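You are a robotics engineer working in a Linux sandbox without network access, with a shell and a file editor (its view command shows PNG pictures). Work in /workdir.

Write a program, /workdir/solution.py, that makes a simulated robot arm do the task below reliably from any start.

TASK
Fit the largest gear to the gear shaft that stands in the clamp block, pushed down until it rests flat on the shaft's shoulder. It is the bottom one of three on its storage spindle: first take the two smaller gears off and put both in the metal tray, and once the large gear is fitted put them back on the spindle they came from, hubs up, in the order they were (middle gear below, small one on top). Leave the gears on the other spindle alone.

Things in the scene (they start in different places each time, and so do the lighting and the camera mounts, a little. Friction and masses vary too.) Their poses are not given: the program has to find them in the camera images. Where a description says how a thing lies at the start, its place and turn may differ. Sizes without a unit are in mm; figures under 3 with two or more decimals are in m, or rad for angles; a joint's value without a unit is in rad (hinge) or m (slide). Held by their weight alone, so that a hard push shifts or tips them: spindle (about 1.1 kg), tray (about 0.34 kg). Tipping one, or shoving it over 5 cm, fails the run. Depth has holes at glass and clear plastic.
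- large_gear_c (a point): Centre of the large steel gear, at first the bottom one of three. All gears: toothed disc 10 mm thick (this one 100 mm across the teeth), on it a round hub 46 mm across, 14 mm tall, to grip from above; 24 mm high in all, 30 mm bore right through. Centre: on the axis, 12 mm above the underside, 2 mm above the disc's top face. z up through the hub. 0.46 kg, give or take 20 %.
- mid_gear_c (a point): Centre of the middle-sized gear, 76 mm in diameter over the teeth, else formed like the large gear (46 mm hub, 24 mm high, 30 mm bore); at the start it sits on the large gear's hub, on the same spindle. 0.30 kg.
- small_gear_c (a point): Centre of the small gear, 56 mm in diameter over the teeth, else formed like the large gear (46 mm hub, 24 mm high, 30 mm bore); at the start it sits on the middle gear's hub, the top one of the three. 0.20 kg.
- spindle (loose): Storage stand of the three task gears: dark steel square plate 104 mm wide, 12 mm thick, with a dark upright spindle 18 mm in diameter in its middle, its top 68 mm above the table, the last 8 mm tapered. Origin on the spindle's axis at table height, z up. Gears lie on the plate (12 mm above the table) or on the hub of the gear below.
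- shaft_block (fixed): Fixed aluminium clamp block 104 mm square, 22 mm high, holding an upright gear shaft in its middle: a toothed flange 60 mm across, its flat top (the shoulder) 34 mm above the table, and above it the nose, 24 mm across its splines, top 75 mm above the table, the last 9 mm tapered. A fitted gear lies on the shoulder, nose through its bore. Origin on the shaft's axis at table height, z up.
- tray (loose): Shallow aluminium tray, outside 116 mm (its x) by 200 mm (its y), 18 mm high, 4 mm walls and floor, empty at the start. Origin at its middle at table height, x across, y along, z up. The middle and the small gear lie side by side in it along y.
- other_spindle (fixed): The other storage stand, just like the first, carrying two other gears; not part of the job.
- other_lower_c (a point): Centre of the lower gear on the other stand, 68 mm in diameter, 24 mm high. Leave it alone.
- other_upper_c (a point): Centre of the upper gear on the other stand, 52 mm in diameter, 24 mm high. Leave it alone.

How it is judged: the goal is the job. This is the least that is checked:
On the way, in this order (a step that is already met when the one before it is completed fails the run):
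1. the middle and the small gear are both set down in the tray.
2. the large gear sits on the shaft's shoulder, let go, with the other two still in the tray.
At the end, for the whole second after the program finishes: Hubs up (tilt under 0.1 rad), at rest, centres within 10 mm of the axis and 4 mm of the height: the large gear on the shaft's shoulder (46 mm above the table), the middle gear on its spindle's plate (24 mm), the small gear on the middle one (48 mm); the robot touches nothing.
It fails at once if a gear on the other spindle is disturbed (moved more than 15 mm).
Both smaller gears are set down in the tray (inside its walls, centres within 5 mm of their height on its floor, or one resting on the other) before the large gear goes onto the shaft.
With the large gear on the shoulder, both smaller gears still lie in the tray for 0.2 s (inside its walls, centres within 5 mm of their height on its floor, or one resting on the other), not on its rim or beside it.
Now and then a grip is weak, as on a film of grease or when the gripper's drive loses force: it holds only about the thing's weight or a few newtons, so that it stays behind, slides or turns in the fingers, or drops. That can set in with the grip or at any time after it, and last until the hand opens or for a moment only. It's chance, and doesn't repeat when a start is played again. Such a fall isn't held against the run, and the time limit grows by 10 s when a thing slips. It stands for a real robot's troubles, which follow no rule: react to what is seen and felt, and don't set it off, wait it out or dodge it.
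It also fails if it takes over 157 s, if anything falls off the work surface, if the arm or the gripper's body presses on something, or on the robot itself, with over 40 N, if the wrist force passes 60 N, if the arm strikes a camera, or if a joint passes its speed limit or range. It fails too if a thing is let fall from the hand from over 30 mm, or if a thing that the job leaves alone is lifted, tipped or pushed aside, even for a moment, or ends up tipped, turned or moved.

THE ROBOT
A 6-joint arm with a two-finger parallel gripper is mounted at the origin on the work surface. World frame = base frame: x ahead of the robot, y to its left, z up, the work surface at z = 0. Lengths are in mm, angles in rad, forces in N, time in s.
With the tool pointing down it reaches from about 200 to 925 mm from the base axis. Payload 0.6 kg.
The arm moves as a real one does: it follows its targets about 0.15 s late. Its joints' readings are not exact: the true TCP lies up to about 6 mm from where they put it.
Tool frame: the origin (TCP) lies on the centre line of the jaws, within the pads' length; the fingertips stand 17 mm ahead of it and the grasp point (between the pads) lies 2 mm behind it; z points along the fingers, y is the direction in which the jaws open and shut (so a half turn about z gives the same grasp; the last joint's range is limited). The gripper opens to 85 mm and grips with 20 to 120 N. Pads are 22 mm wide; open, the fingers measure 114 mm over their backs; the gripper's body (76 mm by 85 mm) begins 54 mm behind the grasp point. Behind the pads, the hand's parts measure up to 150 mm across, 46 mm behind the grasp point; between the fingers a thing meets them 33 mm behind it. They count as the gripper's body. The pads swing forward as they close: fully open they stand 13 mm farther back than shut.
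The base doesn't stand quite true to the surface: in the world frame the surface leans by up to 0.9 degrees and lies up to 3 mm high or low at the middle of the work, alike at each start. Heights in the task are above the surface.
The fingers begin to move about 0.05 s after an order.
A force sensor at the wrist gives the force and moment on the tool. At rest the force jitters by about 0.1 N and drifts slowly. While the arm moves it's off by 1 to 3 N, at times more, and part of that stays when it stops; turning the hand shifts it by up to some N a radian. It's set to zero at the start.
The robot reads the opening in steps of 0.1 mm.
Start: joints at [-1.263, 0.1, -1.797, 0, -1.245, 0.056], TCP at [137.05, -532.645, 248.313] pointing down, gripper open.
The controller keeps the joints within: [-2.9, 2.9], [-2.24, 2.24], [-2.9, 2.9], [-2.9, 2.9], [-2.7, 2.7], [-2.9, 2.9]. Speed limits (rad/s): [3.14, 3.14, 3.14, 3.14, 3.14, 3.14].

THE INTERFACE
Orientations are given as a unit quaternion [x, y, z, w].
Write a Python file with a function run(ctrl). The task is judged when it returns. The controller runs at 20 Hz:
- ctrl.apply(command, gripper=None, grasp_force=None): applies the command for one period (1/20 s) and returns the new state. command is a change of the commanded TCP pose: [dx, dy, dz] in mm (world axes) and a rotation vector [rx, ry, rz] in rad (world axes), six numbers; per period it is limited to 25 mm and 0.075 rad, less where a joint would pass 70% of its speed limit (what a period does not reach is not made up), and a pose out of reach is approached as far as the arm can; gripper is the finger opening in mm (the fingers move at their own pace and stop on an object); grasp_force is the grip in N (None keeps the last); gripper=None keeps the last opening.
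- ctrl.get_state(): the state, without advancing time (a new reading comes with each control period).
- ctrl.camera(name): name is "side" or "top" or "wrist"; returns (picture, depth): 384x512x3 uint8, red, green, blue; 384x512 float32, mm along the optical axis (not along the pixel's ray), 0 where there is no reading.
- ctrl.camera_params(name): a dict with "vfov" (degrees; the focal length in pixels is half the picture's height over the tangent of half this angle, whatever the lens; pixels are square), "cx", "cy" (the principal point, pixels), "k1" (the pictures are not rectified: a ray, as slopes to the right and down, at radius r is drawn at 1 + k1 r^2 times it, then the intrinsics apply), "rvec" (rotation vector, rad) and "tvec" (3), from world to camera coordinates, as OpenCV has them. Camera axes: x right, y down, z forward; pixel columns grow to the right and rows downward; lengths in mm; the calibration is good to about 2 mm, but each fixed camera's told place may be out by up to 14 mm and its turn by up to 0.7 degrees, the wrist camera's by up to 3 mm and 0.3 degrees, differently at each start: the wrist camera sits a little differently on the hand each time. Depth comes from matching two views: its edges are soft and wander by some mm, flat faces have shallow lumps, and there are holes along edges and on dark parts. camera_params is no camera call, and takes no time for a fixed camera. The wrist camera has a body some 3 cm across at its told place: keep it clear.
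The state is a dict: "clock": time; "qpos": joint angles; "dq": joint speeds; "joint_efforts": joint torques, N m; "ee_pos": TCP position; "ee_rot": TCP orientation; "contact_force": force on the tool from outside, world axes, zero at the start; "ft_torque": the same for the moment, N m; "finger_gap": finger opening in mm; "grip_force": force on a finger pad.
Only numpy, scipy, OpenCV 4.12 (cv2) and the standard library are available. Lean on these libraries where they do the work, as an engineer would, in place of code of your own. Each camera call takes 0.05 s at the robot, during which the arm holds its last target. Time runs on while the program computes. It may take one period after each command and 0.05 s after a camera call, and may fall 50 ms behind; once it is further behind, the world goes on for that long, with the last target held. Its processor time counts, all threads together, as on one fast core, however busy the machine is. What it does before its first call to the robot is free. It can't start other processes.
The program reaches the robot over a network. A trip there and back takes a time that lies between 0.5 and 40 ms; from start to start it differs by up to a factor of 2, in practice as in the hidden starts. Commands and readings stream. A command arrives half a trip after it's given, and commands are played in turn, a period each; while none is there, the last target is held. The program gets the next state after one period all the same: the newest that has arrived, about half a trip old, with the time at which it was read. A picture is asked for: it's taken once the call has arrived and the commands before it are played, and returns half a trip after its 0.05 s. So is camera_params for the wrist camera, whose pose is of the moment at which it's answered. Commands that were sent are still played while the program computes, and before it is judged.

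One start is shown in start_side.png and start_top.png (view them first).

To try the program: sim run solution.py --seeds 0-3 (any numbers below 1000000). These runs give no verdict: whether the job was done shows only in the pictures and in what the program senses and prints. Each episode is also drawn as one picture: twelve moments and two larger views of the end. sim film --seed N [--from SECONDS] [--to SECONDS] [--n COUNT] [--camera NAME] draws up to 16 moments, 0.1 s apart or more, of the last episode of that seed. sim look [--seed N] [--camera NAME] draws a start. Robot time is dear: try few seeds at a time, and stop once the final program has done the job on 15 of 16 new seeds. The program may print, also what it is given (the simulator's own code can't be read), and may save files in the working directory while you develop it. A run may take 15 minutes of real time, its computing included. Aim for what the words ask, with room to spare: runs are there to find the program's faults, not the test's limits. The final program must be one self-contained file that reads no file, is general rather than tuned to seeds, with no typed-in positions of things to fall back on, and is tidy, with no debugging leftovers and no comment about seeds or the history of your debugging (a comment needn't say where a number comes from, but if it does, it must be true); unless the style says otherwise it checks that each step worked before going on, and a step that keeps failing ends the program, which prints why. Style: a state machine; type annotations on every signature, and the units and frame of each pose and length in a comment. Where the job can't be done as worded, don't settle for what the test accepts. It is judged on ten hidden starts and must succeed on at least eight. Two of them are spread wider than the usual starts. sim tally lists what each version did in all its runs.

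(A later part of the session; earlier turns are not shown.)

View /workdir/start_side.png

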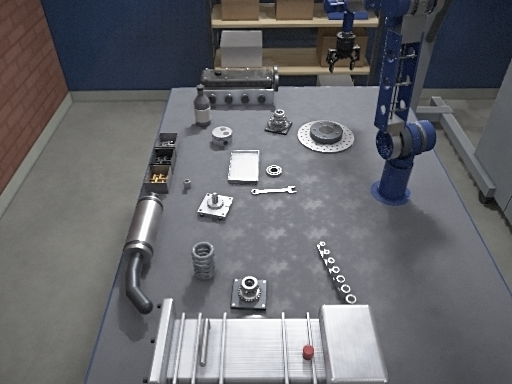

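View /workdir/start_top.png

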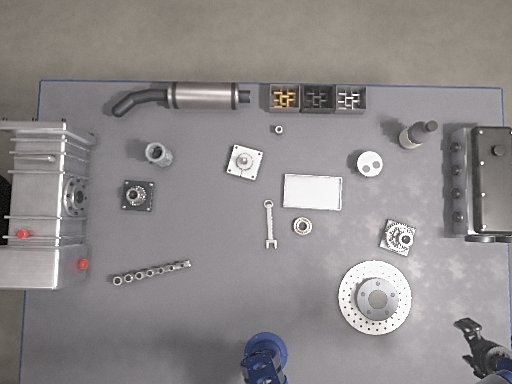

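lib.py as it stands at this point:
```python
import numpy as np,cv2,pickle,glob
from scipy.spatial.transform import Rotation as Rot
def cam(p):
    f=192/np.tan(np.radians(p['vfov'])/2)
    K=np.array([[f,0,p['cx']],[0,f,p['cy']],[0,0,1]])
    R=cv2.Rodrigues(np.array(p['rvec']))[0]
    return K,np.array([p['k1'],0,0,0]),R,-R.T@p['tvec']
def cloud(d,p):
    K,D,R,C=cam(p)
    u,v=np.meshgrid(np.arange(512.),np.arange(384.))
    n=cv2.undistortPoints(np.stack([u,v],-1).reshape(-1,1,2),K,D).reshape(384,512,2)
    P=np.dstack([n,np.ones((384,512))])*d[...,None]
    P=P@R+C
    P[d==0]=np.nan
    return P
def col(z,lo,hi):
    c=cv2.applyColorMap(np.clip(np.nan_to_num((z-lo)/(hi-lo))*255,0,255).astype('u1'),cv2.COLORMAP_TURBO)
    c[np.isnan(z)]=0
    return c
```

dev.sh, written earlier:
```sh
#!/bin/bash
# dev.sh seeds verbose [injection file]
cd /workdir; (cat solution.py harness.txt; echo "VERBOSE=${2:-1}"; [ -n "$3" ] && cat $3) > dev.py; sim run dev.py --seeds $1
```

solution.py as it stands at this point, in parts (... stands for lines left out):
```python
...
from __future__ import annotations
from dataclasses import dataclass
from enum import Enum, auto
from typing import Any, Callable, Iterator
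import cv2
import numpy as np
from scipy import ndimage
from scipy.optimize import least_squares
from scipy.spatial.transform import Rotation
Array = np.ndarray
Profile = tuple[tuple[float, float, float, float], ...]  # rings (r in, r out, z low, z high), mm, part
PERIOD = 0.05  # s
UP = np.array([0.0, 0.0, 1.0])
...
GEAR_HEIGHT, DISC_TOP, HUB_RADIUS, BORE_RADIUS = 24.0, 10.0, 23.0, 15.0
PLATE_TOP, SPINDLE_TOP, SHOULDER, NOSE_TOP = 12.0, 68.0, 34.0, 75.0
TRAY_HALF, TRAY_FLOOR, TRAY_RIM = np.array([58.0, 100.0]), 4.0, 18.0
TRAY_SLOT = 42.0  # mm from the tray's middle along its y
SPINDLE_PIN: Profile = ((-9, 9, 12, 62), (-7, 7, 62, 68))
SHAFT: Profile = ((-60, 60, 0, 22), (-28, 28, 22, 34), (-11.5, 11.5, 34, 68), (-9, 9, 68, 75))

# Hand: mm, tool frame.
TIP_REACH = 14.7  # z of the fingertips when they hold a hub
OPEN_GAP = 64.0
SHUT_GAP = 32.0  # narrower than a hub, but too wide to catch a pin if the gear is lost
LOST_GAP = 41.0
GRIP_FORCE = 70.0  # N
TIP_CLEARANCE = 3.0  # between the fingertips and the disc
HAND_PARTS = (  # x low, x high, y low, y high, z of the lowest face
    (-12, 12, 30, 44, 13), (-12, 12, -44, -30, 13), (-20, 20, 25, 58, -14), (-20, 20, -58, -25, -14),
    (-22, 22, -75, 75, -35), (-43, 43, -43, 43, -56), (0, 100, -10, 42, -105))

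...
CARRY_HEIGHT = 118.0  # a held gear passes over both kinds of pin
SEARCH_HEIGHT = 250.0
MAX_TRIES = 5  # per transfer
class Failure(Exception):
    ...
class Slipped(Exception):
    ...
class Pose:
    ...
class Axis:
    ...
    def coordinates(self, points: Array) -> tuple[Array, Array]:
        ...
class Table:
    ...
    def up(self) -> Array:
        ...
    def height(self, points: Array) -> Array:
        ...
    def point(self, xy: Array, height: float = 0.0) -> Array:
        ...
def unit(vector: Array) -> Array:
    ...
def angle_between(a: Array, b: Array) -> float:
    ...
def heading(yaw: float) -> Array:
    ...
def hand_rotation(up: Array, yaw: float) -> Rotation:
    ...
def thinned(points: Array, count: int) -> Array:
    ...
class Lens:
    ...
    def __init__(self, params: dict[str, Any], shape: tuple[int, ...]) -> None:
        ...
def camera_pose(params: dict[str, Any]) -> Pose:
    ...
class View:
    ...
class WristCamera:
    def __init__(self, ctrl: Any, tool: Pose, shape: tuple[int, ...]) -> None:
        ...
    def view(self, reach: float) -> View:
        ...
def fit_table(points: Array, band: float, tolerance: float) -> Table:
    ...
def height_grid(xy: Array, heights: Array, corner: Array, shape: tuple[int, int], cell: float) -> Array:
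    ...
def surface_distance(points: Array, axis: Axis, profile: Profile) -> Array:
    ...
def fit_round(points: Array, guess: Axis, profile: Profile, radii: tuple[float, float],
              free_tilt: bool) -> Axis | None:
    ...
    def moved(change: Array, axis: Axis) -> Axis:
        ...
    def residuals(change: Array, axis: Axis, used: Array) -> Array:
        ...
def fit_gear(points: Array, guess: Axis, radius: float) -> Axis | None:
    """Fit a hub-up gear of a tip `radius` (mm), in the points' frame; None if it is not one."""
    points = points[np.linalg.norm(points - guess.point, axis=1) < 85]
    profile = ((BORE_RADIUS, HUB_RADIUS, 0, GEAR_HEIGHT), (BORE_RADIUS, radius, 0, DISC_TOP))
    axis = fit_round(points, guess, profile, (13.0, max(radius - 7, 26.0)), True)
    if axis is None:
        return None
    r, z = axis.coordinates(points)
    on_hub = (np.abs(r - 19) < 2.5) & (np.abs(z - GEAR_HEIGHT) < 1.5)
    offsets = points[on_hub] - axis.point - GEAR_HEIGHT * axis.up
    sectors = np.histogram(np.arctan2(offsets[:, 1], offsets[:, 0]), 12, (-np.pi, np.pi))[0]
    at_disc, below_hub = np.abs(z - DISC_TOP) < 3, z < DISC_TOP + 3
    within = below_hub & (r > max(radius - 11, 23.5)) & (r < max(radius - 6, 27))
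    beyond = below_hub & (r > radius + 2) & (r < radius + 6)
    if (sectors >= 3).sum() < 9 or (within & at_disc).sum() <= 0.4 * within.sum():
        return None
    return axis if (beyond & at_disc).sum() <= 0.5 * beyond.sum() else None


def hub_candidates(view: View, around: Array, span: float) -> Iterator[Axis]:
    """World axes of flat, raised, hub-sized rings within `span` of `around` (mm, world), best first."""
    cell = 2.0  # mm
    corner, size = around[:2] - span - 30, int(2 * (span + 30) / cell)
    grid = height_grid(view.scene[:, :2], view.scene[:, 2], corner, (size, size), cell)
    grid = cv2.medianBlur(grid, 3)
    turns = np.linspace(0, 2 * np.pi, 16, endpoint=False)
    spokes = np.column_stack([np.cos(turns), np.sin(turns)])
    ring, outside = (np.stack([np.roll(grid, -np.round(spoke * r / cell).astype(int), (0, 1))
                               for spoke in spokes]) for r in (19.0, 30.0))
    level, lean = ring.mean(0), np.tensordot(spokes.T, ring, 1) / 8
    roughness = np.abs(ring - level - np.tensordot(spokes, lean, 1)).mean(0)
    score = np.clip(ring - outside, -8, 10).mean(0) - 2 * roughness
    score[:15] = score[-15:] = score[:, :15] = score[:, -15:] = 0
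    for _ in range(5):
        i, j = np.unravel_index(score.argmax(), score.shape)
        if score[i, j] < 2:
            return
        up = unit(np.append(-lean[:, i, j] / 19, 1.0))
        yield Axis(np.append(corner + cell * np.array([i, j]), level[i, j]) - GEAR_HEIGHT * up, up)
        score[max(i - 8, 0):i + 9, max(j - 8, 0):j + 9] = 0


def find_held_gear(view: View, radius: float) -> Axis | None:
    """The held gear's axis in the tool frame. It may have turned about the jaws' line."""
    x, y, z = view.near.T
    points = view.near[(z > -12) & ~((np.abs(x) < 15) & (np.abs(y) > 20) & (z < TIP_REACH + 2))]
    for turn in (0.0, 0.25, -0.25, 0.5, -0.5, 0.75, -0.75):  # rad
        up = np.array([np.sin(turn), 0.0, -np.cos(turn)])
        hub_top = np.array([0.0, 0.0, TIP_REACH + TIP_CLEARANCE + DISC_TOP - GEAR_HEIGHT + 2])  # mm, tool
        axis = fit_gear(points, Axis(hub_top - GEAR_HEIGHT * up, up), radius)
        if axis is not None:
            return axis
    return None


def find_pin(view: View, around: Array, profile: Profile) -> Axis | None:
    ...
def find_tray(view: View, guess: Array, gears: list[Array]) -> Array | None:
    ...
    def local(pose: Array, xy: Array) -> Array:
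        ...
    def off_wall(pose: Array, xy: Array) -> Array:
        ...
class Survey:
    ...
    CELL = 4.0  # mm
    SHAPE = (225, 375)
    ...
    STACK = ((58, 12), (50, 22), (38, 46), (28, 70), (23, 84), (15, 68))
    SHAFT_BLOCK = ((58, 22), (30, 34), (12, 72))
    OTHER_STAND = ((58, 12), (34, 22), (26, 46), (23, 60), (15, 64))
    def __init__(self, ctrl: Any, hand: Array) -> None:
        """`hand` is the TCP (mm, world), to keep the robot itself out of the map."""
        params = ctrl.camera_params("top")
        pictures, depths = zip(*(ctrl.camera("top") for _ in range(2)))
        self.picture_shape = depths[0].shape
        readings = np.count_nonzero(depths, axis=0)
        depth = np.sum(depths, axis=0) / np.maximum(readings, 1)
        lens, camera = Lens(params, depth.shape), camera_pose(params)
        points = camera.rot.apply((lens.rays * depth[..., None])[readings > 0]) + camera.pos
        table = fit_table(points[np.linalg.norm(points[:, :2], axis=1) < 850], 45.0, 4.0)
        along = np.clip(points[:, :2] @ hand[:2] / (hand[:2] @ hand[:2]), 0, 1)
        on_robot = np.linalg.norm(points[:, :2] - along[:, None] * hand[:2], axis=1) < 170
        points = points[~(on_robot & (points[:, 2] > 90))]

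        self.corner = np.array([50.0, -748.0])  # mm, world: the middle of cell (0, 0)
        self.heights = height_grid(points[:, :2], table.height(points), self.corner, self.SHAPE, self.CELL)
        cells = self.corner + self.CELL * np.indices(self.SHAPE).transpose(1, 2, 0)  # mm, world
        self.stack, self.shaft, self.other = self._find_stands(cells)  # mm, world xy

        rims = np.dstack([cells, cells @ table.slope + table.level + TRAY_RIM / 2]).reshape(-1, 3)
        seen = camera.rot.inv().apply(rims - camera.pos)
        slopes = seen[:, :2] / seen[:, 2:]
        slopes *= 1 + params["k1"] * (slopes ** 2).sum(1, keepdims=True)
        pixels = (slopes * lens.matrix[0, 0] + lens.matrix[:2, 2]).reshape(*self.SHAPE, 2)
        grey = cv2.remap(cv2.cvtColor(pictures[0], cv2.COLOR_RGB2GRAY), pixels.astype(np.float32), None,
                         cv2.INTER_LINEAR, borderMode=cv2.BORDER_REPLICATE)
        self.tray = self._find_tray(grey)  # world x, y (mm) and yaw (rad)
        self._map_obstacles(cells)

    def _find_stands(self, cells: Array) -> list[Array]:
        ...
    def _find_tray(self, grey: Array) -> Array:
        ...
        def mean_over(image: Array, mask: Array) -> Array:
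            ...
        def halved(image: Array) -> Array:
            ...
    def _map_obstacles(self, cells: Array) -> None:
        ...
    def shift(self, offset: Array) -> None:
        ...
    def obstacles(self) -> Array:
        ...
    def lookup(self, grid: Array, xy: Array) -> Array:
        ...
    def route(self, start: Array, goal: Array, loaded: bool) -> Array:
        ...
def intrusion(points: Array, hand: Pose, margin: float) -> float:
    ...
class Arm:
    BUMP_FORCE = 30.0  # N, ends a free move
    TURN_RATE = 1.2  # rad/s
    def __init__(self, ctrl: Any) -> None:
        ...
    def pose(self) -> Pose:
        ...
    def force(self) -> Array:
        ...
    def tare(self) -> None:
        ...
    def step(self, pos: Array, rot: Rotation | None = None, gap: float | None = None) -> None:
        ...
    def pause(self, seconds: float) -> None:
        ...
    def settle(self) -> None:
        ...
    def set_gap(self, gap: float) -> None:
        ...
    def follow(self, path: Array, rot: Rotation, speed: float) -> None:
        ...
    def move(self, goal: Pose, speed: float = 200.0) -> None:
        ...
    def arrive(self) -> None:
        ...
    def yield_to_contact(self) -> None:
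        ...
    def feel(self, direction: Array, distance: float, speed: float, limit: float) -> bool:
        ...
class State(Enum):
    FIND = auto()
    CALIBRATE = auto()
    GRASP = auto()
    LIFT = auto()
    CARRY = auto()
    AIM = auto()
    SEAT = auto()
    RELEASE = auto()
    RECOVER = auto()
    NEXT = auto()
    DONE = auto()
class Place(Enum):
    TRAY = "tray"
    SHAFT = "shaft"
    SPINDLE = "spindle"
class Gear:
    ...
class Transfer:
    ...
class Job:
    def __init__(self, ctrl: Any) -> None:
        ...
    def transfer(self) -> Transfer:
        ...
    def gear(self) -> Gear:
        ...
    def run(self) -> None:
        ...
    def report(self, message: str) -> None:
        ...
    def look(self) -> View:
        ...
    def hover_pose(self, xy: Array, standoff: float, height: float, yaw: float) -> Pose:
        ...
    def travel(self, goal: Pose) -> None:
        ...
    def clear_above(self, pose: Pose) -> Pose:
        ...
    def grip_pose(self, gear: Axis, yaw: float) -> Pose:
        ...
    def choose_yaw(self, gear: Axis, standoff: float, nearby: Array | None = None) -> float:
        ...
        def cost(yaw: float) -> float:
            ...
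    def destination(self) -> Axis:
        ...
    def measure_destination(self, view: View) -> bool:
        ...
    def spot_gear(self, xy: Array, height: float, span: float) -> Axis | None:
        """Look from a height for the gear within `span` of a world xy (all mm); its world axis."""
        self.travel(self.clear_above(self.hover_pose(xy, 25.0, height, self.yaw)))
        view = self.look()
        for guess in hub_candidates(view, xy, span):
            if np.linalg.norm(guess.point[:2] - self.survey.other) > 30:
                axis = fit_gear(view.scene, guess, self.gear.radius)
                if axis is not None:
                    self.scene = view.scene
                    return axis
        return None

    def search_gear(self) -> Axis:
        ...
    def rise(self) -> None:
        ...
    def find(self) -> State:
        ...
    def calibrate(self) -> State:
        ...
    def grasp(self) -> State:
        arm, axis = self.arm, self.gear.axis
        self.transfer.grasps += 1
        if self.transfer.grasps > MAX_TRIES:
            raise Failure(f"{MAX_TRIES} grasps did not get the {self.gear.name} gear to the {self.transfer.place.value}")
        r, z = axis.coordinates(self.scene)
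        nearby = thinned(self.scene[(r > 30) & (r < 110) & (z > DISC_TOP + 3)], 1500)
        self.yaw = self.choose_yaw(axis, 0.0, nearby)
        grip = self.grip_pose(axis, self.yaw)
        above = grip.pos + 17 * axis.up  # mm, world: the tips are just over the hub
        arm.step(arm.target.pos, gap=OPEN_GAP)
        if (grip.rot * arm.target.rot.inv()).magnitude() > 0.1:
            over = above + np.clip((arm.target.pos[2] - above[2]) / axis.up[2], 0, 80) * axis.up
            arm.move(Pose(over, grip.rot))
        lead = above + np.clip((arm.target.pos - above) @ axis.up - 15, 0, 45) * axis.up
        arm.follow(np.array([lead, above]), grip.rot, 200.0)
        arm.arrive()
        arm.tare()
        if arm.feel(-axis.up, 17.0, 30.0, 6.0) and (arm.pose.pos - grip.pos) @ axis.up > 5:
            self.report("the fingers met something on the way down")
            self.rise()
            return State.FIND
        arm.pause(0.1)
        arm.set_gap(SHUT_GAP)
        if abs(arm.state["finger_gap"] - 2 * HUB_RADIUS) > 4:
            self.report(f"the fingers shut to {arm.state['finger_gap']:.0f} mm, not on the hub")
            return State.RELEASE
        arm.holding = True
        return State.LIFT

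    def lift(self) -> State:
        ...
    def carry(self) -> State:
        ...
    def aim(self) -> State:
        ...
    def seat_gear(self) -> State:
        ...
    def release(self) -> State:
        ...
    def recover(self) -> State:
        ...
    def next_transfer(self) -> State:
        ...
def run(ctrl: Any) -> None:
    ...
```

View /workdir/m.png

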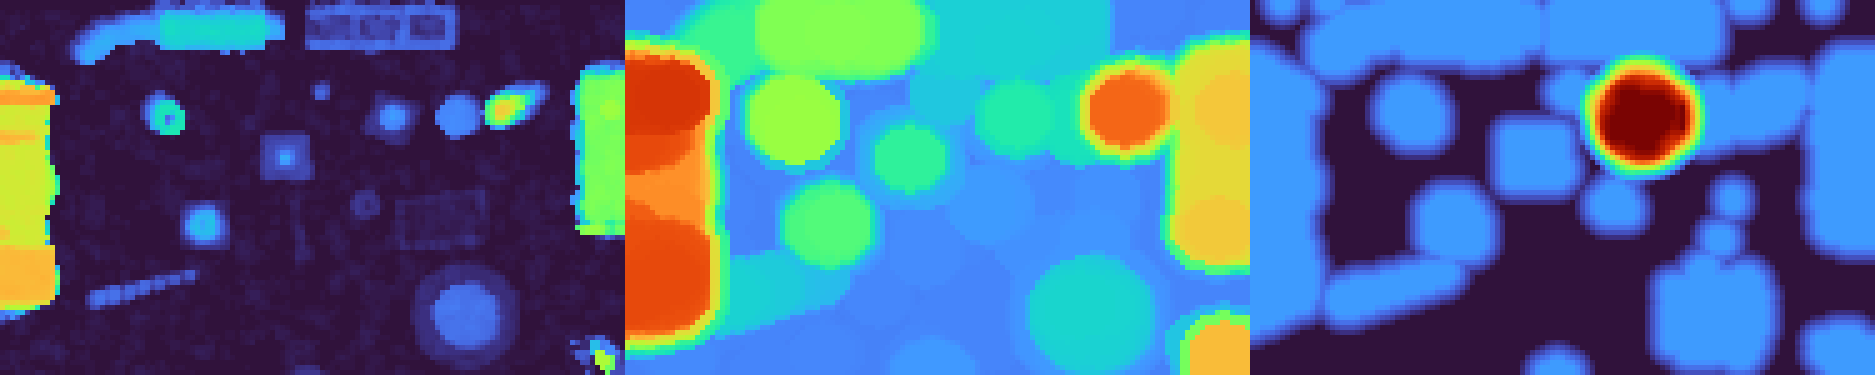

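```bash
cd /workdir; sed -i '/self.dbg = best/d; s|(hand\[:2\] @ hand\[:2\]), 0, 1)|(hand[:2] @ hand[:2]), 0, 1.2)|' solution.py; time ./dev.sh 2-3
```

```text
seed 2: ran (64.62 s, 1.15 s of it while the program computed)
  peaks (forces smoothed over 0.04 s; joint_speed as a share of its limit): {'wrist_N': 12.33, 'joint_speed': 0.3}
  printed:
       find      ->   3.2 F[ 0  4 -2] [535.7  62.5  63.9] h59.1 [-0.003 -0.009  1.   ] yaw0.00
       calibrate ->   5.7 F[-3  2  8] [ 0.   0.  -0.4] tray[ 635.73 -125.55    0.  ] shaft[ 488. -354.]
       grasp     ->   7.3 F[-4  1 15] gap42.9 F70 yaw0.00
       lift      ->   7.8 F[-2  1  6] 
       carry     ->   8.9 F[ 2  0 -4] 
      9.1 s  small gear: its pose in the fingers is unclear
       aim       ->   9.1 F[ 0  1 -3] held[0. 0. 0.][-0. -0. -1.] seat[0. 0. 0.] moved[-635.7   83.6   -7.7] yaw-0.25
      9.4 s  small gear: its pose in the fingers is unclear
       aim       ->   9.4 F[ 0  1 -2] held[0. 0. 0.][-0. -0. -1.] seat[0. 0. 0.] moved[-635.7   83.6   -8.4] yaw-0.25
       aim       ->   9.8 F[ 0  1 -2] held[ 9.9 -2.8 27.7][-0.1    0.04  -0.994] seat[636.7 -82.3   8.3] moved[ 1.   1.3 -0. ] yaw-0.25
       seat_gear ->  12.9 F[-2  1  8] left[ 0.6 -0.2  0.8]
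       release   ->  14.1 F[-3  1  8] 
     14.8 s  small gear: in place (tray): 9.0 mm off centre, -0.6 mm in height, tilt 0.006 rad
       find      ->  14.8 F[ 2  2 -1] [627.7 -82.5   7.5] h3.4 [-0.012 -0.007  1.   ] yaw-0.25
       find      ->  16.0 F[-1  3  1] [537.4  62.5  40.1] h35.6 [-0.008 -0.01   1.   ] yaw0.00
       grasp     ->  18.2 F[-5 -1 17] gap42.9 F70 yaw0.00
       lift      ->  19.0 F[-2  1  6] 
       carry     ->  20.5 F[-2  2 -4] 
       aim       ->  20.8 F[-1  2 -3] held[ 0.4 -0.3 28.6][ 0.004 -0.001 -1.   ] seat[ 641.5 -169.5    7.9] moved[ 0.3 -3.2  1.3] yaw0.25
       seat_gear ->  24.1 F[-3  2  9] left[ 0.5 -0.1 -0.6]
       release   ->  25.3 F[-2  2  6] 
     25.9 s  middle gear: in place (tray): 0.4 mm off centre, -0.2 mm in height, tilt 0.003 rad
       find      ->  25.9 F[-2  2  1] [ 641.7 -169.1    7.6] h3.8 [-0.011 -0.01   1.   ] yaw0.25
       find      ->  27.4 F[-2  3 -1] [535.   60.8  16.4] h11.9 [-0.009 -0.013  1.   ] yaw0.00
       grasp     ->  29.9 F[-5  0 17] gap42.8 F70 yaw0.00
       lift      ->  30.9 F[-3  1  6] 
       carry     ->  33.4 F[-1  2 -6] 
       aim       ->  33.7 F[-1  2 -5] held[ 0.7 -0.2 28.9][ 0.002 -0.007 -1.   ] seat[ 492.7 -353.1   35. ] moved[5.2 0.8 1.7] yaw0.00
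       seat_gear ->  37.3 F[-3  3 13] left[ 1.3 -0.9 -0.5]
       release   ->  38.3 F[-2  3  5] 
     38.9 s  large gear: in place (shaft): 0.7 mm off centre, -0.2 mm in height, tilt 0.005 rad
       find      ->  38.9 F[-1  2 -1] [ 493.2 -353.7   34.8] h33.8 [-0.013 -0.009  1.   ] yaw0.00
       find      ->  40.4 F[-1  3  2] [ 641.8 -169.1    7.7] h3.7 [-0.013 -0.01   1.   ] yaw0.00
       grasp     ->  42.7 F[-3  2 15] gap42.8 F71 yaw0.00
       lift      ->  43.8 F[-2  1  6] 
       carry     ->  45.4 F[-1 -1 -5] 
       aim       ->  45.6 F[-1  2 -3] held[ 0.  -0.2 28.8][ 0.006  0.001 -1.   ] seat[535.8  62.   16.3] moved[ 0.2 -0.3 -1.3] yaw0.00
       seat_gear ->  49.5 F[-2  1  9] left[ 0.3  0.  -0.4]
       release   ->  50.6 F[-2  1  6] 
     51.2 s  middle gear: in place (spindle): 0.8 mm off centre, -0.2 mm in height, tilt 0.005 rad
       find      ->  51.2 F[1 2 0] [535.   62.   16.3] h11.8 [-0.011 -0.014  1.   ] yaw0.00
       find      ->  52.6 F[-1  5  0] [628.2 -82.7   7.8] h3.4 [-0.006 -0.012  1.   ] yaw0.00
       grasp     ->  54.9 F[-1  1 10] gap42.6 F71 yaw0.00
       lift      ->  56.1 F[-2  1  5] 
       carry     ->  57.4 F[ 0  2 -4] 
     57.6 s  small gear: its pose in the fingers is unclear
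       aim       ->  57.6 F[ 0  2 -3] held[ 0.  -0.2 28.8][ 0.006  0.001 -1.   ] seat[535.8  62.   16.3] moved[  0.2   0.3 -25. ] yaw0.00
     57.9 s  small gear: its pose in the fingers is unclear
       aim       ->  57.9 F[ 0  2 -2] held[ 0.  -0.2 28.8][ 0.006  0.001 -1.   ] seat[535.8  62.   16.3] moved[  0.2   0.3 -24. ] yaw0.00
       aim       ->  58.3 F[-1  2 -2] held[-0.2 -0.1 28.5][ 0.003 -0.    -1.   ] seat[536.1  62.   40.4] moved[0.4 0.2 0. ] yaw0.00
       seat_gear ->  61.5 F[-3  1 11] left[ 0.6  0.1 -0.6]
       release   ->  62.5 F[-2  1  7] 
     63.1 s  small gear: in place (spindle): 0.2 mm off centre, -0.7 mm in height, tilt 0.002 rad
       find      ->  63.1 F[-1  2  0] [536.1  62.2  39.8] h35.3 [-0.008 -0.012  1.   ] yaw0.00
    Done: the large gear is on the shaft and the other two are back on their spindle.
    /workdir/d/r_254355_16.pkl
seed 3: ran (63.88 s, 0.7 s of it while the program computed)
  peaks (forces smoothed over 0.04 s; joint_speed as a share of its limit): {'wrist_N': 12.44, 'joint_speed': 0.29}
  printed:
       find      ->   3.5 F[-2  1 -2] [645.8 143.8  66.4] h59.8 [-0.002 -0.02   1.   ] yaw0.00
       calibrate ->   6.0 F[-2  0  5] [ 0.   0.  -0.7] tray[ 5.1379e+02 -6.0180e+01  1.6000e-01] shaft[ 578. -328.]
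       grasp     ->   7.7 F[-2  6  7] gap42.6 F71 yaw0.00
       lift      ->   8.2 F[-2  0  4] 
       carry     ->   9.6 F[-3  0 -2] 
      9.9 s  small gear: its pose in the fingers is unclear
       aim       ->   9.9 F[-1  0 -2] held[0. 0. 0.][-0. -0. -1.] seat[0. 0. 0.] moved[-507.2   18.8   -7.2] yaw0.00
       aim       ->  10.2 F[-1  0 -3] held[ 0.2 -0.8 27.8][ 0.004 -0.    -1.   ] seat[507.4 -14.2   7.3] moved[0.2 4.6 0.2] yaw0.00
       seat_gear ->  13.4 F[-3  0  9] left[ 0.4 -0.   0.1]
       release   ->  14.6 F[-3  0  6] 
     15.2 s  small gear: in place (tray): 0.3 mm off centre, -0.3 mm in height, tilt 0.008 rad
       find      ->  15.2 F[-2 -1 -1] [507.5 -13.9   7. ] h3.7 [-0.013 -0.016  1.   ] yaw0.00
       find      ->  16.6 F[-4  0 -3] [646.4 142.4  42.9] h36.1 [-0.008 -0.021  1.   ] yaw0.00
       grasp     ->  18.8 F[-2 -4  7] gap42.6 F71 yaw0.00
       lift      ->  19.6 F[-1  0 -4] 
       carry     ->  21.2 F[-3  0 -4] 
       aim       ->  21.4 F[-1  0 -3] held[ 0.1 -0.7 27.9][ 0.004 -0.005 -1.   ] seat[522.4 -97.8   6.7] moved[ 0.2 -1.   0.5] yaw0.00
       seat_gear ->  24.7 F[-3  0  9] left[ 0.6 -0.1  0.5]
       release   ->  25.9 F[-2  0  6] 
     26.5 s  middle gear: in place (tray): 0.4 mm off centre, -0.1 mm in height, tilt 0.007 rad
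       find      ->  26.5 F[-1  1 -1] [522.5 -97.4   6.8] h3.9 [-0.013 -0.018  1.   ] yaw0.00
       find      ->  28.0 F[-3  2 -1] [647.4 142.7  18.9] h12.1 [-0.006 -0.017  1.   ] yaw0.00
       grasp     ->  30.3 F[-4  0 14] gap42.8 F70 yaw0.00
       lift      ->  31.4 F[-3 -1  5] 
       carry     ->  33.6 F[-3  0 -6] 
       aim       ->  33.8 F[-1  0 -5] held[ 0.9 -0.7 28.1][ 0.002 -0.001 -1.   ] seat[ 577.3 -326.6   36. ] moved[-0.3  2.1  3.5] yaw0.00
       seat_gear ->  37.4 F[-3  1 13] left[ 1.9 -1.   0.2]
       release   ->  38.4 F[-2  0  5] 
     39.0 s  large gear: in place (shaft): 1.3 mm off centre, +0.1 mm in height, tilt 0.003 rad
       find      ->  39.0 F[-2  0  0] [ 578.6 -326.7   36.2] h34.1 [-0.009 -0.016  1.   ] yaw0.00
       find      ->  40.5 F[-3  0 -2] [522.4 -97.5   6.8] h3.9 [-0.013 -0.019  1.   ] yaw0.00
       grasp     ->  42.9 F[-1 -1  7] gap42.6 F71 yaw0.00
       lift      ->  44.0 F[-2  0  5] 
       carry     ->  45.5 F[-1  1 -4] 
       aim       ->  45.7 F[-2  0 -3] held[ 0.5 -0.8 27.7][ 0.011 -0.004 -1.   ] seat[647.  143.6  18.5] moved[ 1.3 -0.  -0.9] yaw0.00
       seat_gear ->  49.5 F[-3  0  7] left[0.4 0.1 0.5]
       release   ->  50.7 F[-2 -1  5] 
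     51.3 s  middle gear: in place (spindle): 0.7 mm off centre, +0.0 mm in height, tilt 0.007 rad
       find      ->  51.3 F[-2  0  0] [646.5 144.2  18.6] h12.0 [-0.01  -0.021  1.   ] yaw0.00
       find      ->  52.7 F[-4 -1 -1] [507.2 -14.1   7. ] h3.6 [-0.007 -0.014  1.   ] yaw0.00
       grasp     ->  55.1 F[-3  0 12] gap42.6 F70 yaw0.00
       lift      ->  56.2 F[-2  0  5] 
       carry     ->  57.5 F[-2  1 -4] 
       aim       ->  57.7 F[-1  0 -3] held[ 0.5 -0.8 27.6][ 0.01   0.004 -1.   ] seat[646.5 142.5  42.6] moved[-0.3 -0.8  0. ] yaw0.00
       seat_gear ->  60.9 F[-3  0  8] left[0.6 0.1 0.1]
       release   ->  61.9 F[-2  0  6] 
     62.5 s  small gear: in place (spindle): 0.6 mm off centre, -0.2 mm in height, tilt 0.005 rad
       find      ->  62.5 F[-2  0  0] [646.7 143.1  42.4] h35.8 [ 0.    -0.019  1.   ] yaw0.00
    Done: the large gear is on the shaft and the other two are back on their spindle.
    /workdir/d/r_254446_17.pkl
seed 2 drawn, picture: /workdir/pics/film_15_2.png
seed 3 drawn, picture: /workdir/pics/film_15_3.png
2 run

real	3m45.331s
user	0m0.046s
sys	0m0.017s
```

```bash
cd /workdir; cat > rp.py <<'E'
from lib import *
import solution as S
class W:
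    def camera_params(s,n): return s.p[3]
    def camera(s,n): return s.p[1:3]
def load(f):
    o=pickle.load(open(f,'rb')); w=W(); p,s=o['w0']; w.p=[0,0,0,p]
    c=S.WristCamera(w,S.Pose(s['ee_pos'],Rot.from_quat(s['ee_rot'])),(384,512))
    def view(p):
        w.p=p; return c.view(38. if p[5][0] in('aim',) else 20.)
    return o,[p for p in o['pics'] if p[0]=='wrist'],view
E
cat > t5.py <<'E'
from rp import *
o,pics,view=load('d/r_254355_16.pkl')
for c,g,s in o['log']:
    if 16.9<s['clock']<18.6 or 36.4<s['clock']<37.9: print(round(s['clock'],2),g,s['ee_pos'].round(1),s['contact_force'].round(1),round(s['finger_gap'],1),round(s['grip_force']))
A=[p for p in pics if p[5][0]=='aim']; r=[]
for p in [A[i] for i in (0,3,4,5)]:
    v=view(p); H=np.zeros((384,512,3),'u1'); c=col(v.near[:,2:3],-15,35)[:,0]
    for q,k in zip(v.near,c): cv2.circle(H,(int(q[1]*4+256),int(-q[0]*4+220)),1,k.tolist(),-1)
    r.append(np.vstack([p[1][...,::-1],col(cloud(p[2],p[3])[...,2],-10,130),H]))
cv2.imwrite('m.png',np.hstack(r))
E
python3 t5.py
```

View /workdir/m.png

View /workdir/pics/film_15_2.png

```text
16.91 None [536.5  59.2  87.8] [-0.1  0.7  0.9] 63.9 0
16.96 None [536.5  59.2  86.2] [-0.2  1.6 -0.3] 63.9 0
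17.01 None [536.6  59.2  85.5] [ 0.1  1.4 -0.5] 63.9 0
17.06 None [536.8  59.2  85.2] [-0.   1.5 -0.2] 63.9 0
17.11 None [537.1  59.2  85.2] [-0.3  1.6 -0.3] 63.9 0
17.16 None [537.2  59.2  85.2] [-0.5  1.4 -0. ] 63.9 0
17.21 None [537.3  59.3  85. ] [-0.6  1.6 -0.1] 63.9 0
17.26 None [537.4  59.3  84.4] [-0.2  1.6  0.1] 63.9 0
17.31 None [537.4  59.3  83.3] [-0.2  1.6  0.3] 63.9 0
17.36 None [537.3  59.3  82. ] [-0.5  2.1  0.2] 63.9 0
17.41 None [537.2  59.2  80.5] [-0.4  1.9 -0.1] 63.9 0
17.46 None [537.1  59.2  78.9] [-0.3  1.4 -0.8] 63.9 0
17.51 None [537.1  59.2  77.5] [-0.   1.3 -0.5] 63.9 0
17.56 None [537.1  59.2  76. ] [0.  1.6 0.3] 63.9 0
17.61 None [537.1  59.2  74.6] [0.1 1.2 0.7] 63.9 0
17.66 None [537.1  59.2  73.1] [-0.6  1.1  0.1] 63.9 0
17.71 None [537.1  59.2  71.7] [-0.1  0.7 -0.2] 63.9 0
17.76 None [537.1  59.2  70.3] [-0.4  1.2 -0.5] 63.9 0
17.81 None [537.1  59.1  69.1] [-0.3  1.6  0. ] 63.9 0
17.86 32.0 [537.   59.2  68.3] [-0.6  1.6  0.2] 63.9 0
17.91 32.0 [537.   59.2  67.9] [-0.6  1.3  0. ] 59.3 0
17.96 32.0 [537.   59.2  67.8] [-0.9  2.7  1.8] 52.1 2
18.01 32.0 [537.2  59.2  68. ] [-4.8 -0.7 16.6] 44.8 30
18.06 32.0 [537.6  59.3  68.6] [-1.6  1.   5. ] 42.9 70
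18.11 32.0 [537.6  59.3  68.6] [-2.   1.3  6.1] 42.9 70
18.16 32.0 [537.7  59.3  68.6] [-1.8  1.1  6.1] 42.9 70
18.21 32.0 [537.6  59.3  68.6] [-2.   1.1  6.1] 42.9 70
18.26 None [537.6  59.3  68.6] [-1.8  1.2  6.2] 42.9 70
18.31 None [537.6  59.3  68.6] [-1.4  1.3  5.2] 42.9 70
18.36 None [537.6  59.3  68.7] [ 0.4  1.4 -1.5] 42.8 71
18.41 None [536.9  59.2  68.9] [-0.1  1.6 -2.9] 42.8 71
18.46 None [536.1  59.1  69.6] [-0.2  1.7 -3. ] 42.8 71
18.51 None [535.5  58.9  71.1] [ 0.1  2.1 -4.2] 42.8 71
18.56 None [535.1  58.9  73.8] [-0.5  2.1 -3.9] 42.8 71
36.43 None [ 491.5 -354.    75.2] [-0.6  0.9 -5.3] 42.6 72
36.48 None [ 491.5 -353.9   73.2] [-0.7  1.  -4.7] 42.6 72
36.53 None [ 491.4 -353.8   71.7] [ 0.   1.4 -4.6] 42.6 72
36.58 None [ 491.4 -353.8   70.5] [-0.1  1.6 -5. ] 42.6 72
36.63 None [ 491.5 -353.9   69.7] [-0.3  1.2 -5. ] 42.6 72
36.68 None [ 491.6 -353.9   68.9] [-0.5  1.2 -4.8] 42.6 72
36.73 None [ 491.7 -353.9   68.3] [-0.2  1.5 -4.6] 42.6 72
36.78 None [ 491.7 -354.    67.6] [-0.1  1.7 -4.7] 42.6 72
36.83 None [ 491.7 -353.9   66.9] [ 0.1  1.6 -5. ] 42.6 72
36.88 None [ 491.7 -353.9   66.1] [ 0.1  1.3 -4.9] 42.6 72
36.93 None [ 491.7 -353.9   65.4] [-0.4  1.5 -4.9] 42.6 72
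36.98 None [ 491.7 -353.9   64.6] [-0.2  1.7 -4.8] 42.6 72
37.03 None [ 491.7 -353.9   63.9] [-0.2  1.5 -4.5] 42.6 72
37.08 None [ 491.8 -354.    63.4] [-1.   2.4  3.2] 42.8 72
37.13 None [ 491.9 -354.    63.4] [-1.8  2.9  5.6] 42.8 73
37.18 None [ 492.2 -354.2   63.4] [-2.5  2.9  8.8] 42.8 73
37.23 None [ 492.5 -354.4   63.4] [-3.3  3.6 11.1] 42.8 73
37.28 None [ 492.9 -354.7   63.4] [-3.   3.5 12.7] 42.8 73
37.33 None [ 493.1 -354.8   63.4] [-1.8  2.8  5.2] 42.8 73
37.38 None [ 493.1 -354.8   63.4] [-0.6  2.   0.6] 42.6 72
37.43 64.0 [ 493.  -354.8   63.5] [ 0.   1.2 -1.8] 42.6 72
37.48 64.0 [ 492.6 -354.5   63.3] [-1.   2.2 -0.6] 47.4 0
37.53 64.0 [ 492.6 -354.4   63.4] [-0.5  1.4  0. ] 54.6 0
37.58 64.0 [ 492.6 -354.5   63.5] [-0.2  1.5  0.2] 61.9 0
37.63 64.0 [ 492.7 -354.5   63.6] [-0.2  1.4  0.4] 63.9 0
37.68 None [ 492.6 -354.5   63.6] [-0.2  1.4  0.4] 63.9 0
37.73 None [ 492.6 -354.4   63.6] [-0.4  1.5  0.2] 63.9 0
37.78 None [ 492.5 -354.3   63.7] [0.  1.4 0.1] 63.9 0
37.83 None [ 492.3 -354.2   64.1] [ 0.2  1.3 -0. ] 63.9 0
37.88 None [ 492.  -354.1   65.7] [-0.4  1.1  0.1] 63.9 0
```

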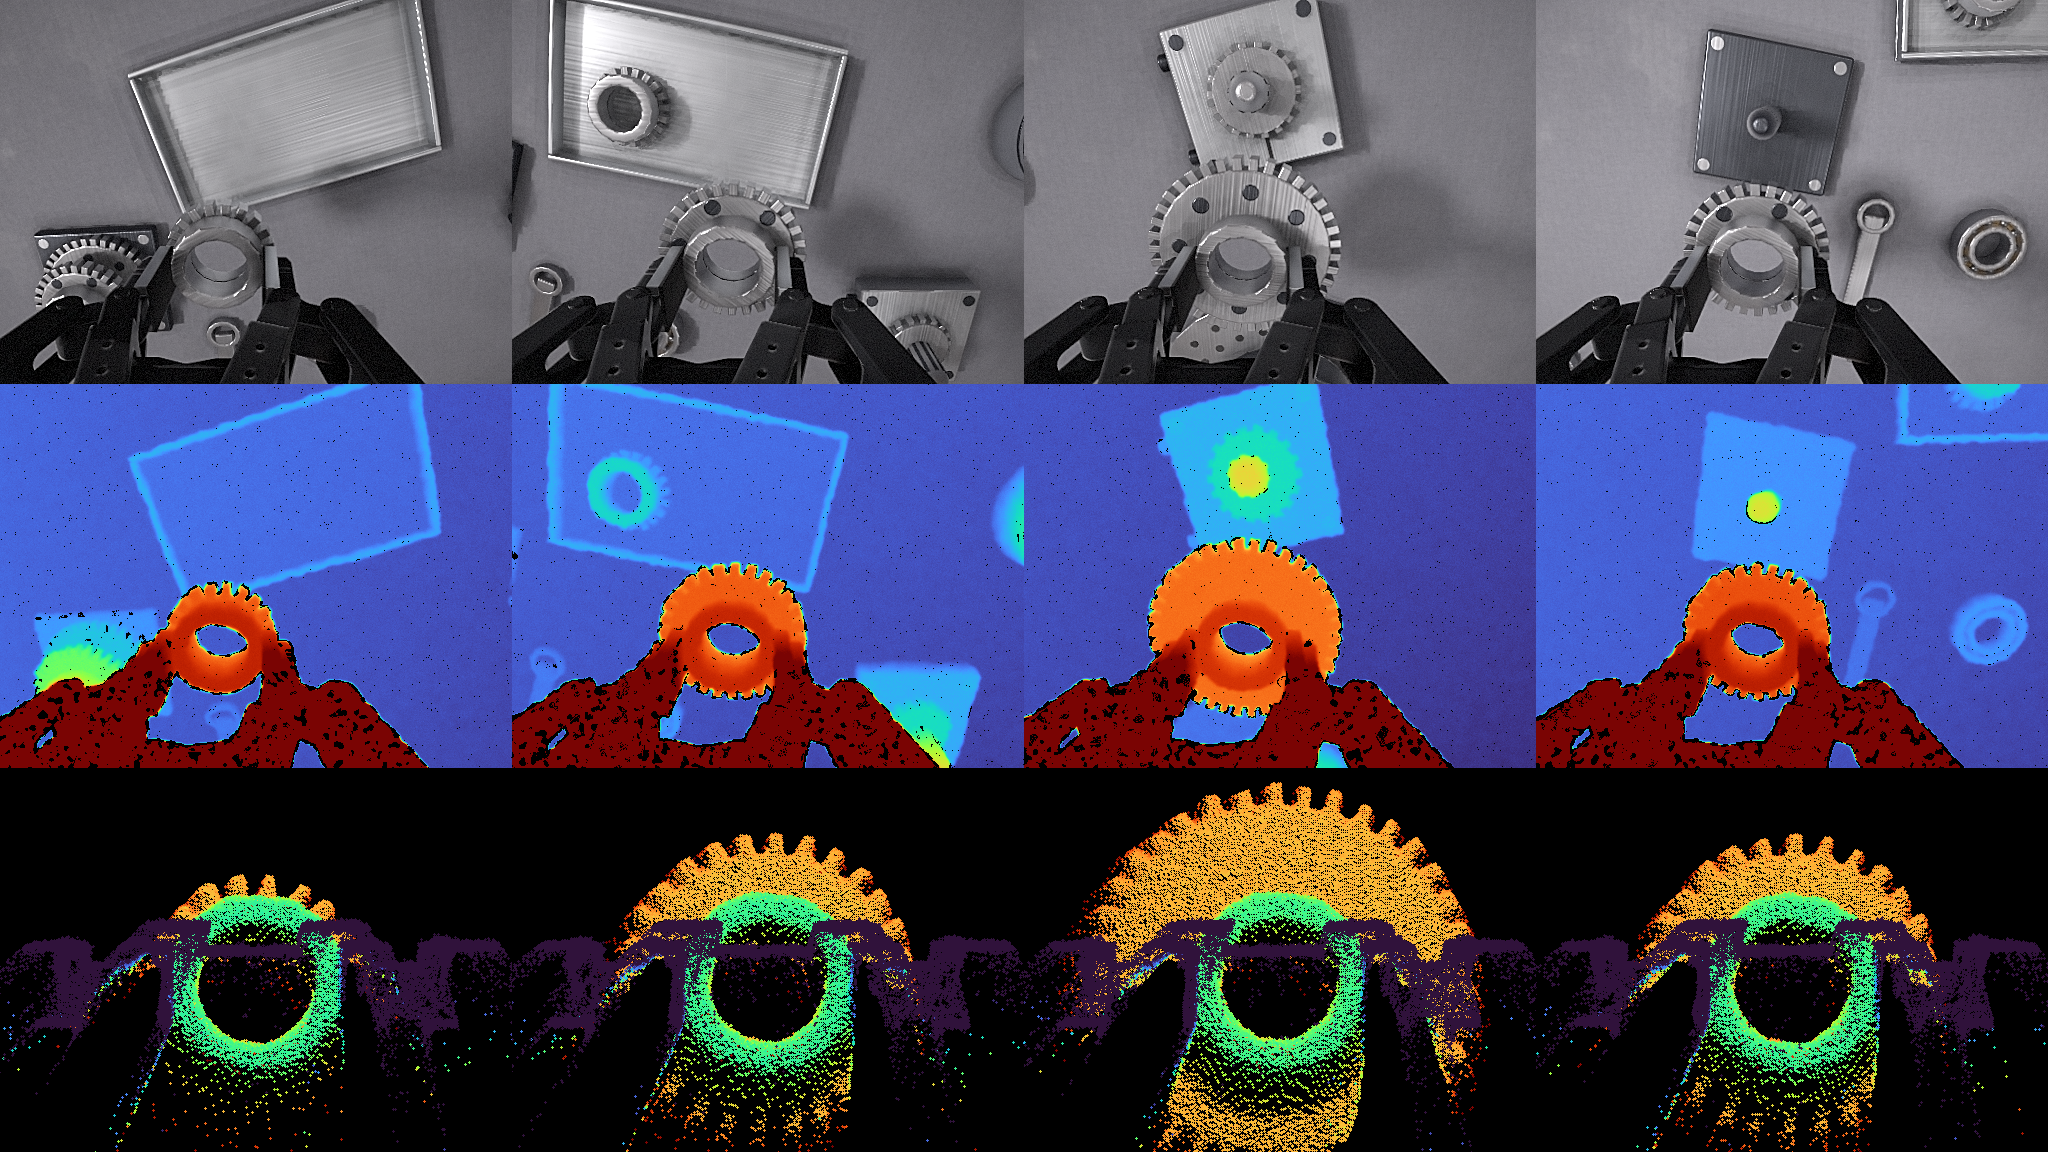

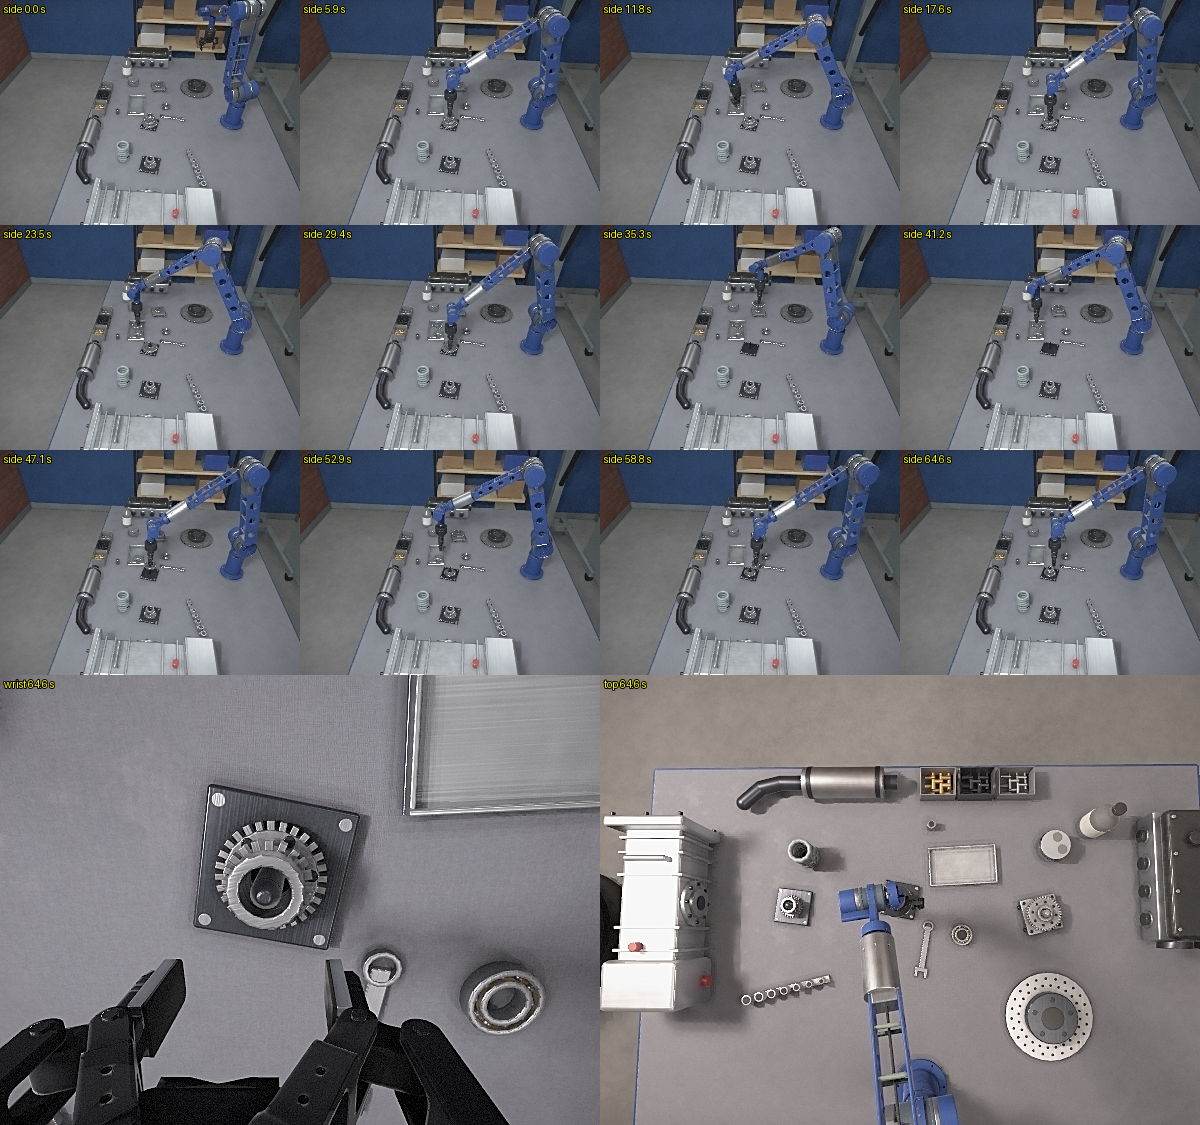

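```bash
cd /workdir; python3 - <<'E'
s=open('solution.py').read()
a=s.index("    on_hub = (np.abs(r - 19)"); b=s.index("def hub_candidates")
s=s[:a]+'''    top = (r < 32) & (np.abs(z - GEAR_HEIGHT) < 1.5)
    on_hub = top & (r > BORE_RADIUS - 1.5) & (r < HUB_RADIUS + 1.5)
    offsets = points[on_hub] - axis.point - GEAR_HEIGHT * axis.up
    sectors = np.histogram(np.arctan2(offsets[:, 1], offsets[:, 0]), 12, (-np.pi, np.pi))[0]
    if (sectors > on_hub.sum() / 50).sum() < 9 or on_hub.sum() < 0.85 * top.sum():
        return None
    # The disc must reach to the teeth (if it shows beside the hub at all) and no farther.
    at_disc, below_hub = np.abs(z - DISC_TOP) < 3, z < DISC_TOP + 3
    within = below_hub & (r > max(radius - 11, HUB_RADIUS + 3)) & (r < radius - 6)
    beyond = below_hub & (r > radius + 2) & (r < radius + 6)
    if (within & at_disc).sum() < 0.4 * within.sum() or (beyond & at_disc).sum() > 0.5 * beyond.sum() + 30:
        return None
    return axis


'''+s[b:]
s=s.replace("LOST_GAP = 41.0","LOST_GAP = 38.0  # the fingers flex: on a hub they read about 43")
s=s.replace('''if abs(arm.state["finger_gap"] - 2 * HUB_RADIUS) > 4:''','''if not LOST_GAP < arm.state["finger_gap"] < 2 * HUB_RADIUS + 2:''')
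s=s.replace('''                if axis is not None:
                    self.scene''','''                if axis is not None and view.table.height(axis.point) > -3:
                    self.scene''')
open('solution.py','w').write(s)
E
cat > t6.py <<'E'
from rp import *
import sys
for f in sys.argv[1:]:
  o,pics,view=load(f)
  for p in pics:
    v=view(p); e=p[5]
    if e[0]=='aim':
        a=S.find_held_gear(v,e[3]); print(e[:3],a and (a.point.round(1),a.up.round(3)))
    else:
        print(e[:3],[[R for R in (28,38,50) if (a:=S.fit_gear(v.scene,g,R)) and v.table.height(a.point)>-3] for g in S.hub_candidates(v,p[4]['ee_pos'],180.)])
E
python3 t6.py d/r_*
```

```text
('find', 0.0, 'small') [[28], [], [], []]
('aim', 8.8833, 'small') (array([ 0. , -0.2, 28.6]), array([ 0.003,  0.003, -1.   ]))
('aim', 9.0833, 'small') (array([-0. , -0.2, 28.5]), array([ 0.005,  0.004, -1.   ]))
('aim', 9.4333, 'small') (array([ 0.1, -0.3, 28.5]), array([-0.   ,  0.005, -1.   ]))
('find', 14.125, 'small') [[28], [], [], [], []]
('find', 14.775, 'middle') [[38], [28], [], [], []]
('aim', 20.4583, 'middle') (array([ 0.4, -0.3, 28.6]), array([ 0.004, -0.001, -1.   ]))
('find', 25.3333, 'middle') [[38], [28], [], [], []]
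('find', 25.9333, 'large') [[28], [50], []]
('aim', 33.3667, 'large') (array([ 0.8, -0.2, 28.9]), array([ 0.002, -0.007, -1.   ]))
('find', 38.2833, 'large') [[50], [], []]
('find', 38.8833, 'middle') [[38], [28], [50], []]
('aim', 45.4333, 'middle') (array([ 0.1, -0.2, 28.8]), array([ 0.004, -0.   , -1.   ]))
('find', 50.65, 'middle') [[28], [38], []]
('find', 51.25, 'small') [[28], [], [], [], []]
('aim', 57.3833, 'small') (array([-0.3, -0.2, 28.5]), array([ 0.007, -0.002, -1.   ]))
('aim', 57.5833, 'small') (array([-0.3, -0.1, 28.5]), array([ 0.006,  0.003, -1.   ]))
('aim', 57.9167, 'small') (array([-0.2, -0.1, 28.5]), array([ 0.004,  0.001, -1.   ]))
('find', 62.5167, 'small') [[28], [], []]
('find', 0.0, 'small') [[28], [], []]
('aim', 9.6167, 'small') (array([ 0.3, -0.8, 27.8]), array([ 0.008, -0.004, -1.   ]))
('aim', 9.8667, 'small') (array([ 0.2, -0.8, 27.8]), array([ 0.003, -0.   , -1.   ]))
('find', 14.6, 'small') [[28], [], [], [], []]
('find', 15.2, 'middle') [[38], [], [], [], []]
('aim', 21.1917, 'middle') (array([-0. , -0.7, 27.9]), array([ 0.006, -0.003, -1.   ]))
('find', 25.8583, 'middle') [[38], [28], [], []]
('find', 26.4583, 'large') [[50], []]
('aim', 33.6417, 'large') (array([ 0.8, -0.6, 28.1]), array([ 0.003, -0.001, -1.   ]))
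('find', 38.4083, 'large') [[50], [], [], []]
('find', 39.0083, 'middle') [[38], [28], [], []]
('aim', 45.5417, 'middle') (array([ 0.5, -0.8, 27.7]), array([ 0.011, -0.005, -1.   ]))
('find', 50.7083, 'middle') [[38], [], []]
('find', 51.3083, 'small') [[28], [], [], [], []]
('aim', 57.4917, 'small') (array([ 0.5, -0.8, 27.7]), array([ 0.007,  0.003, -1.   ]))
('find', 61.8583, 'small') [[28], [], [], [], []]
```

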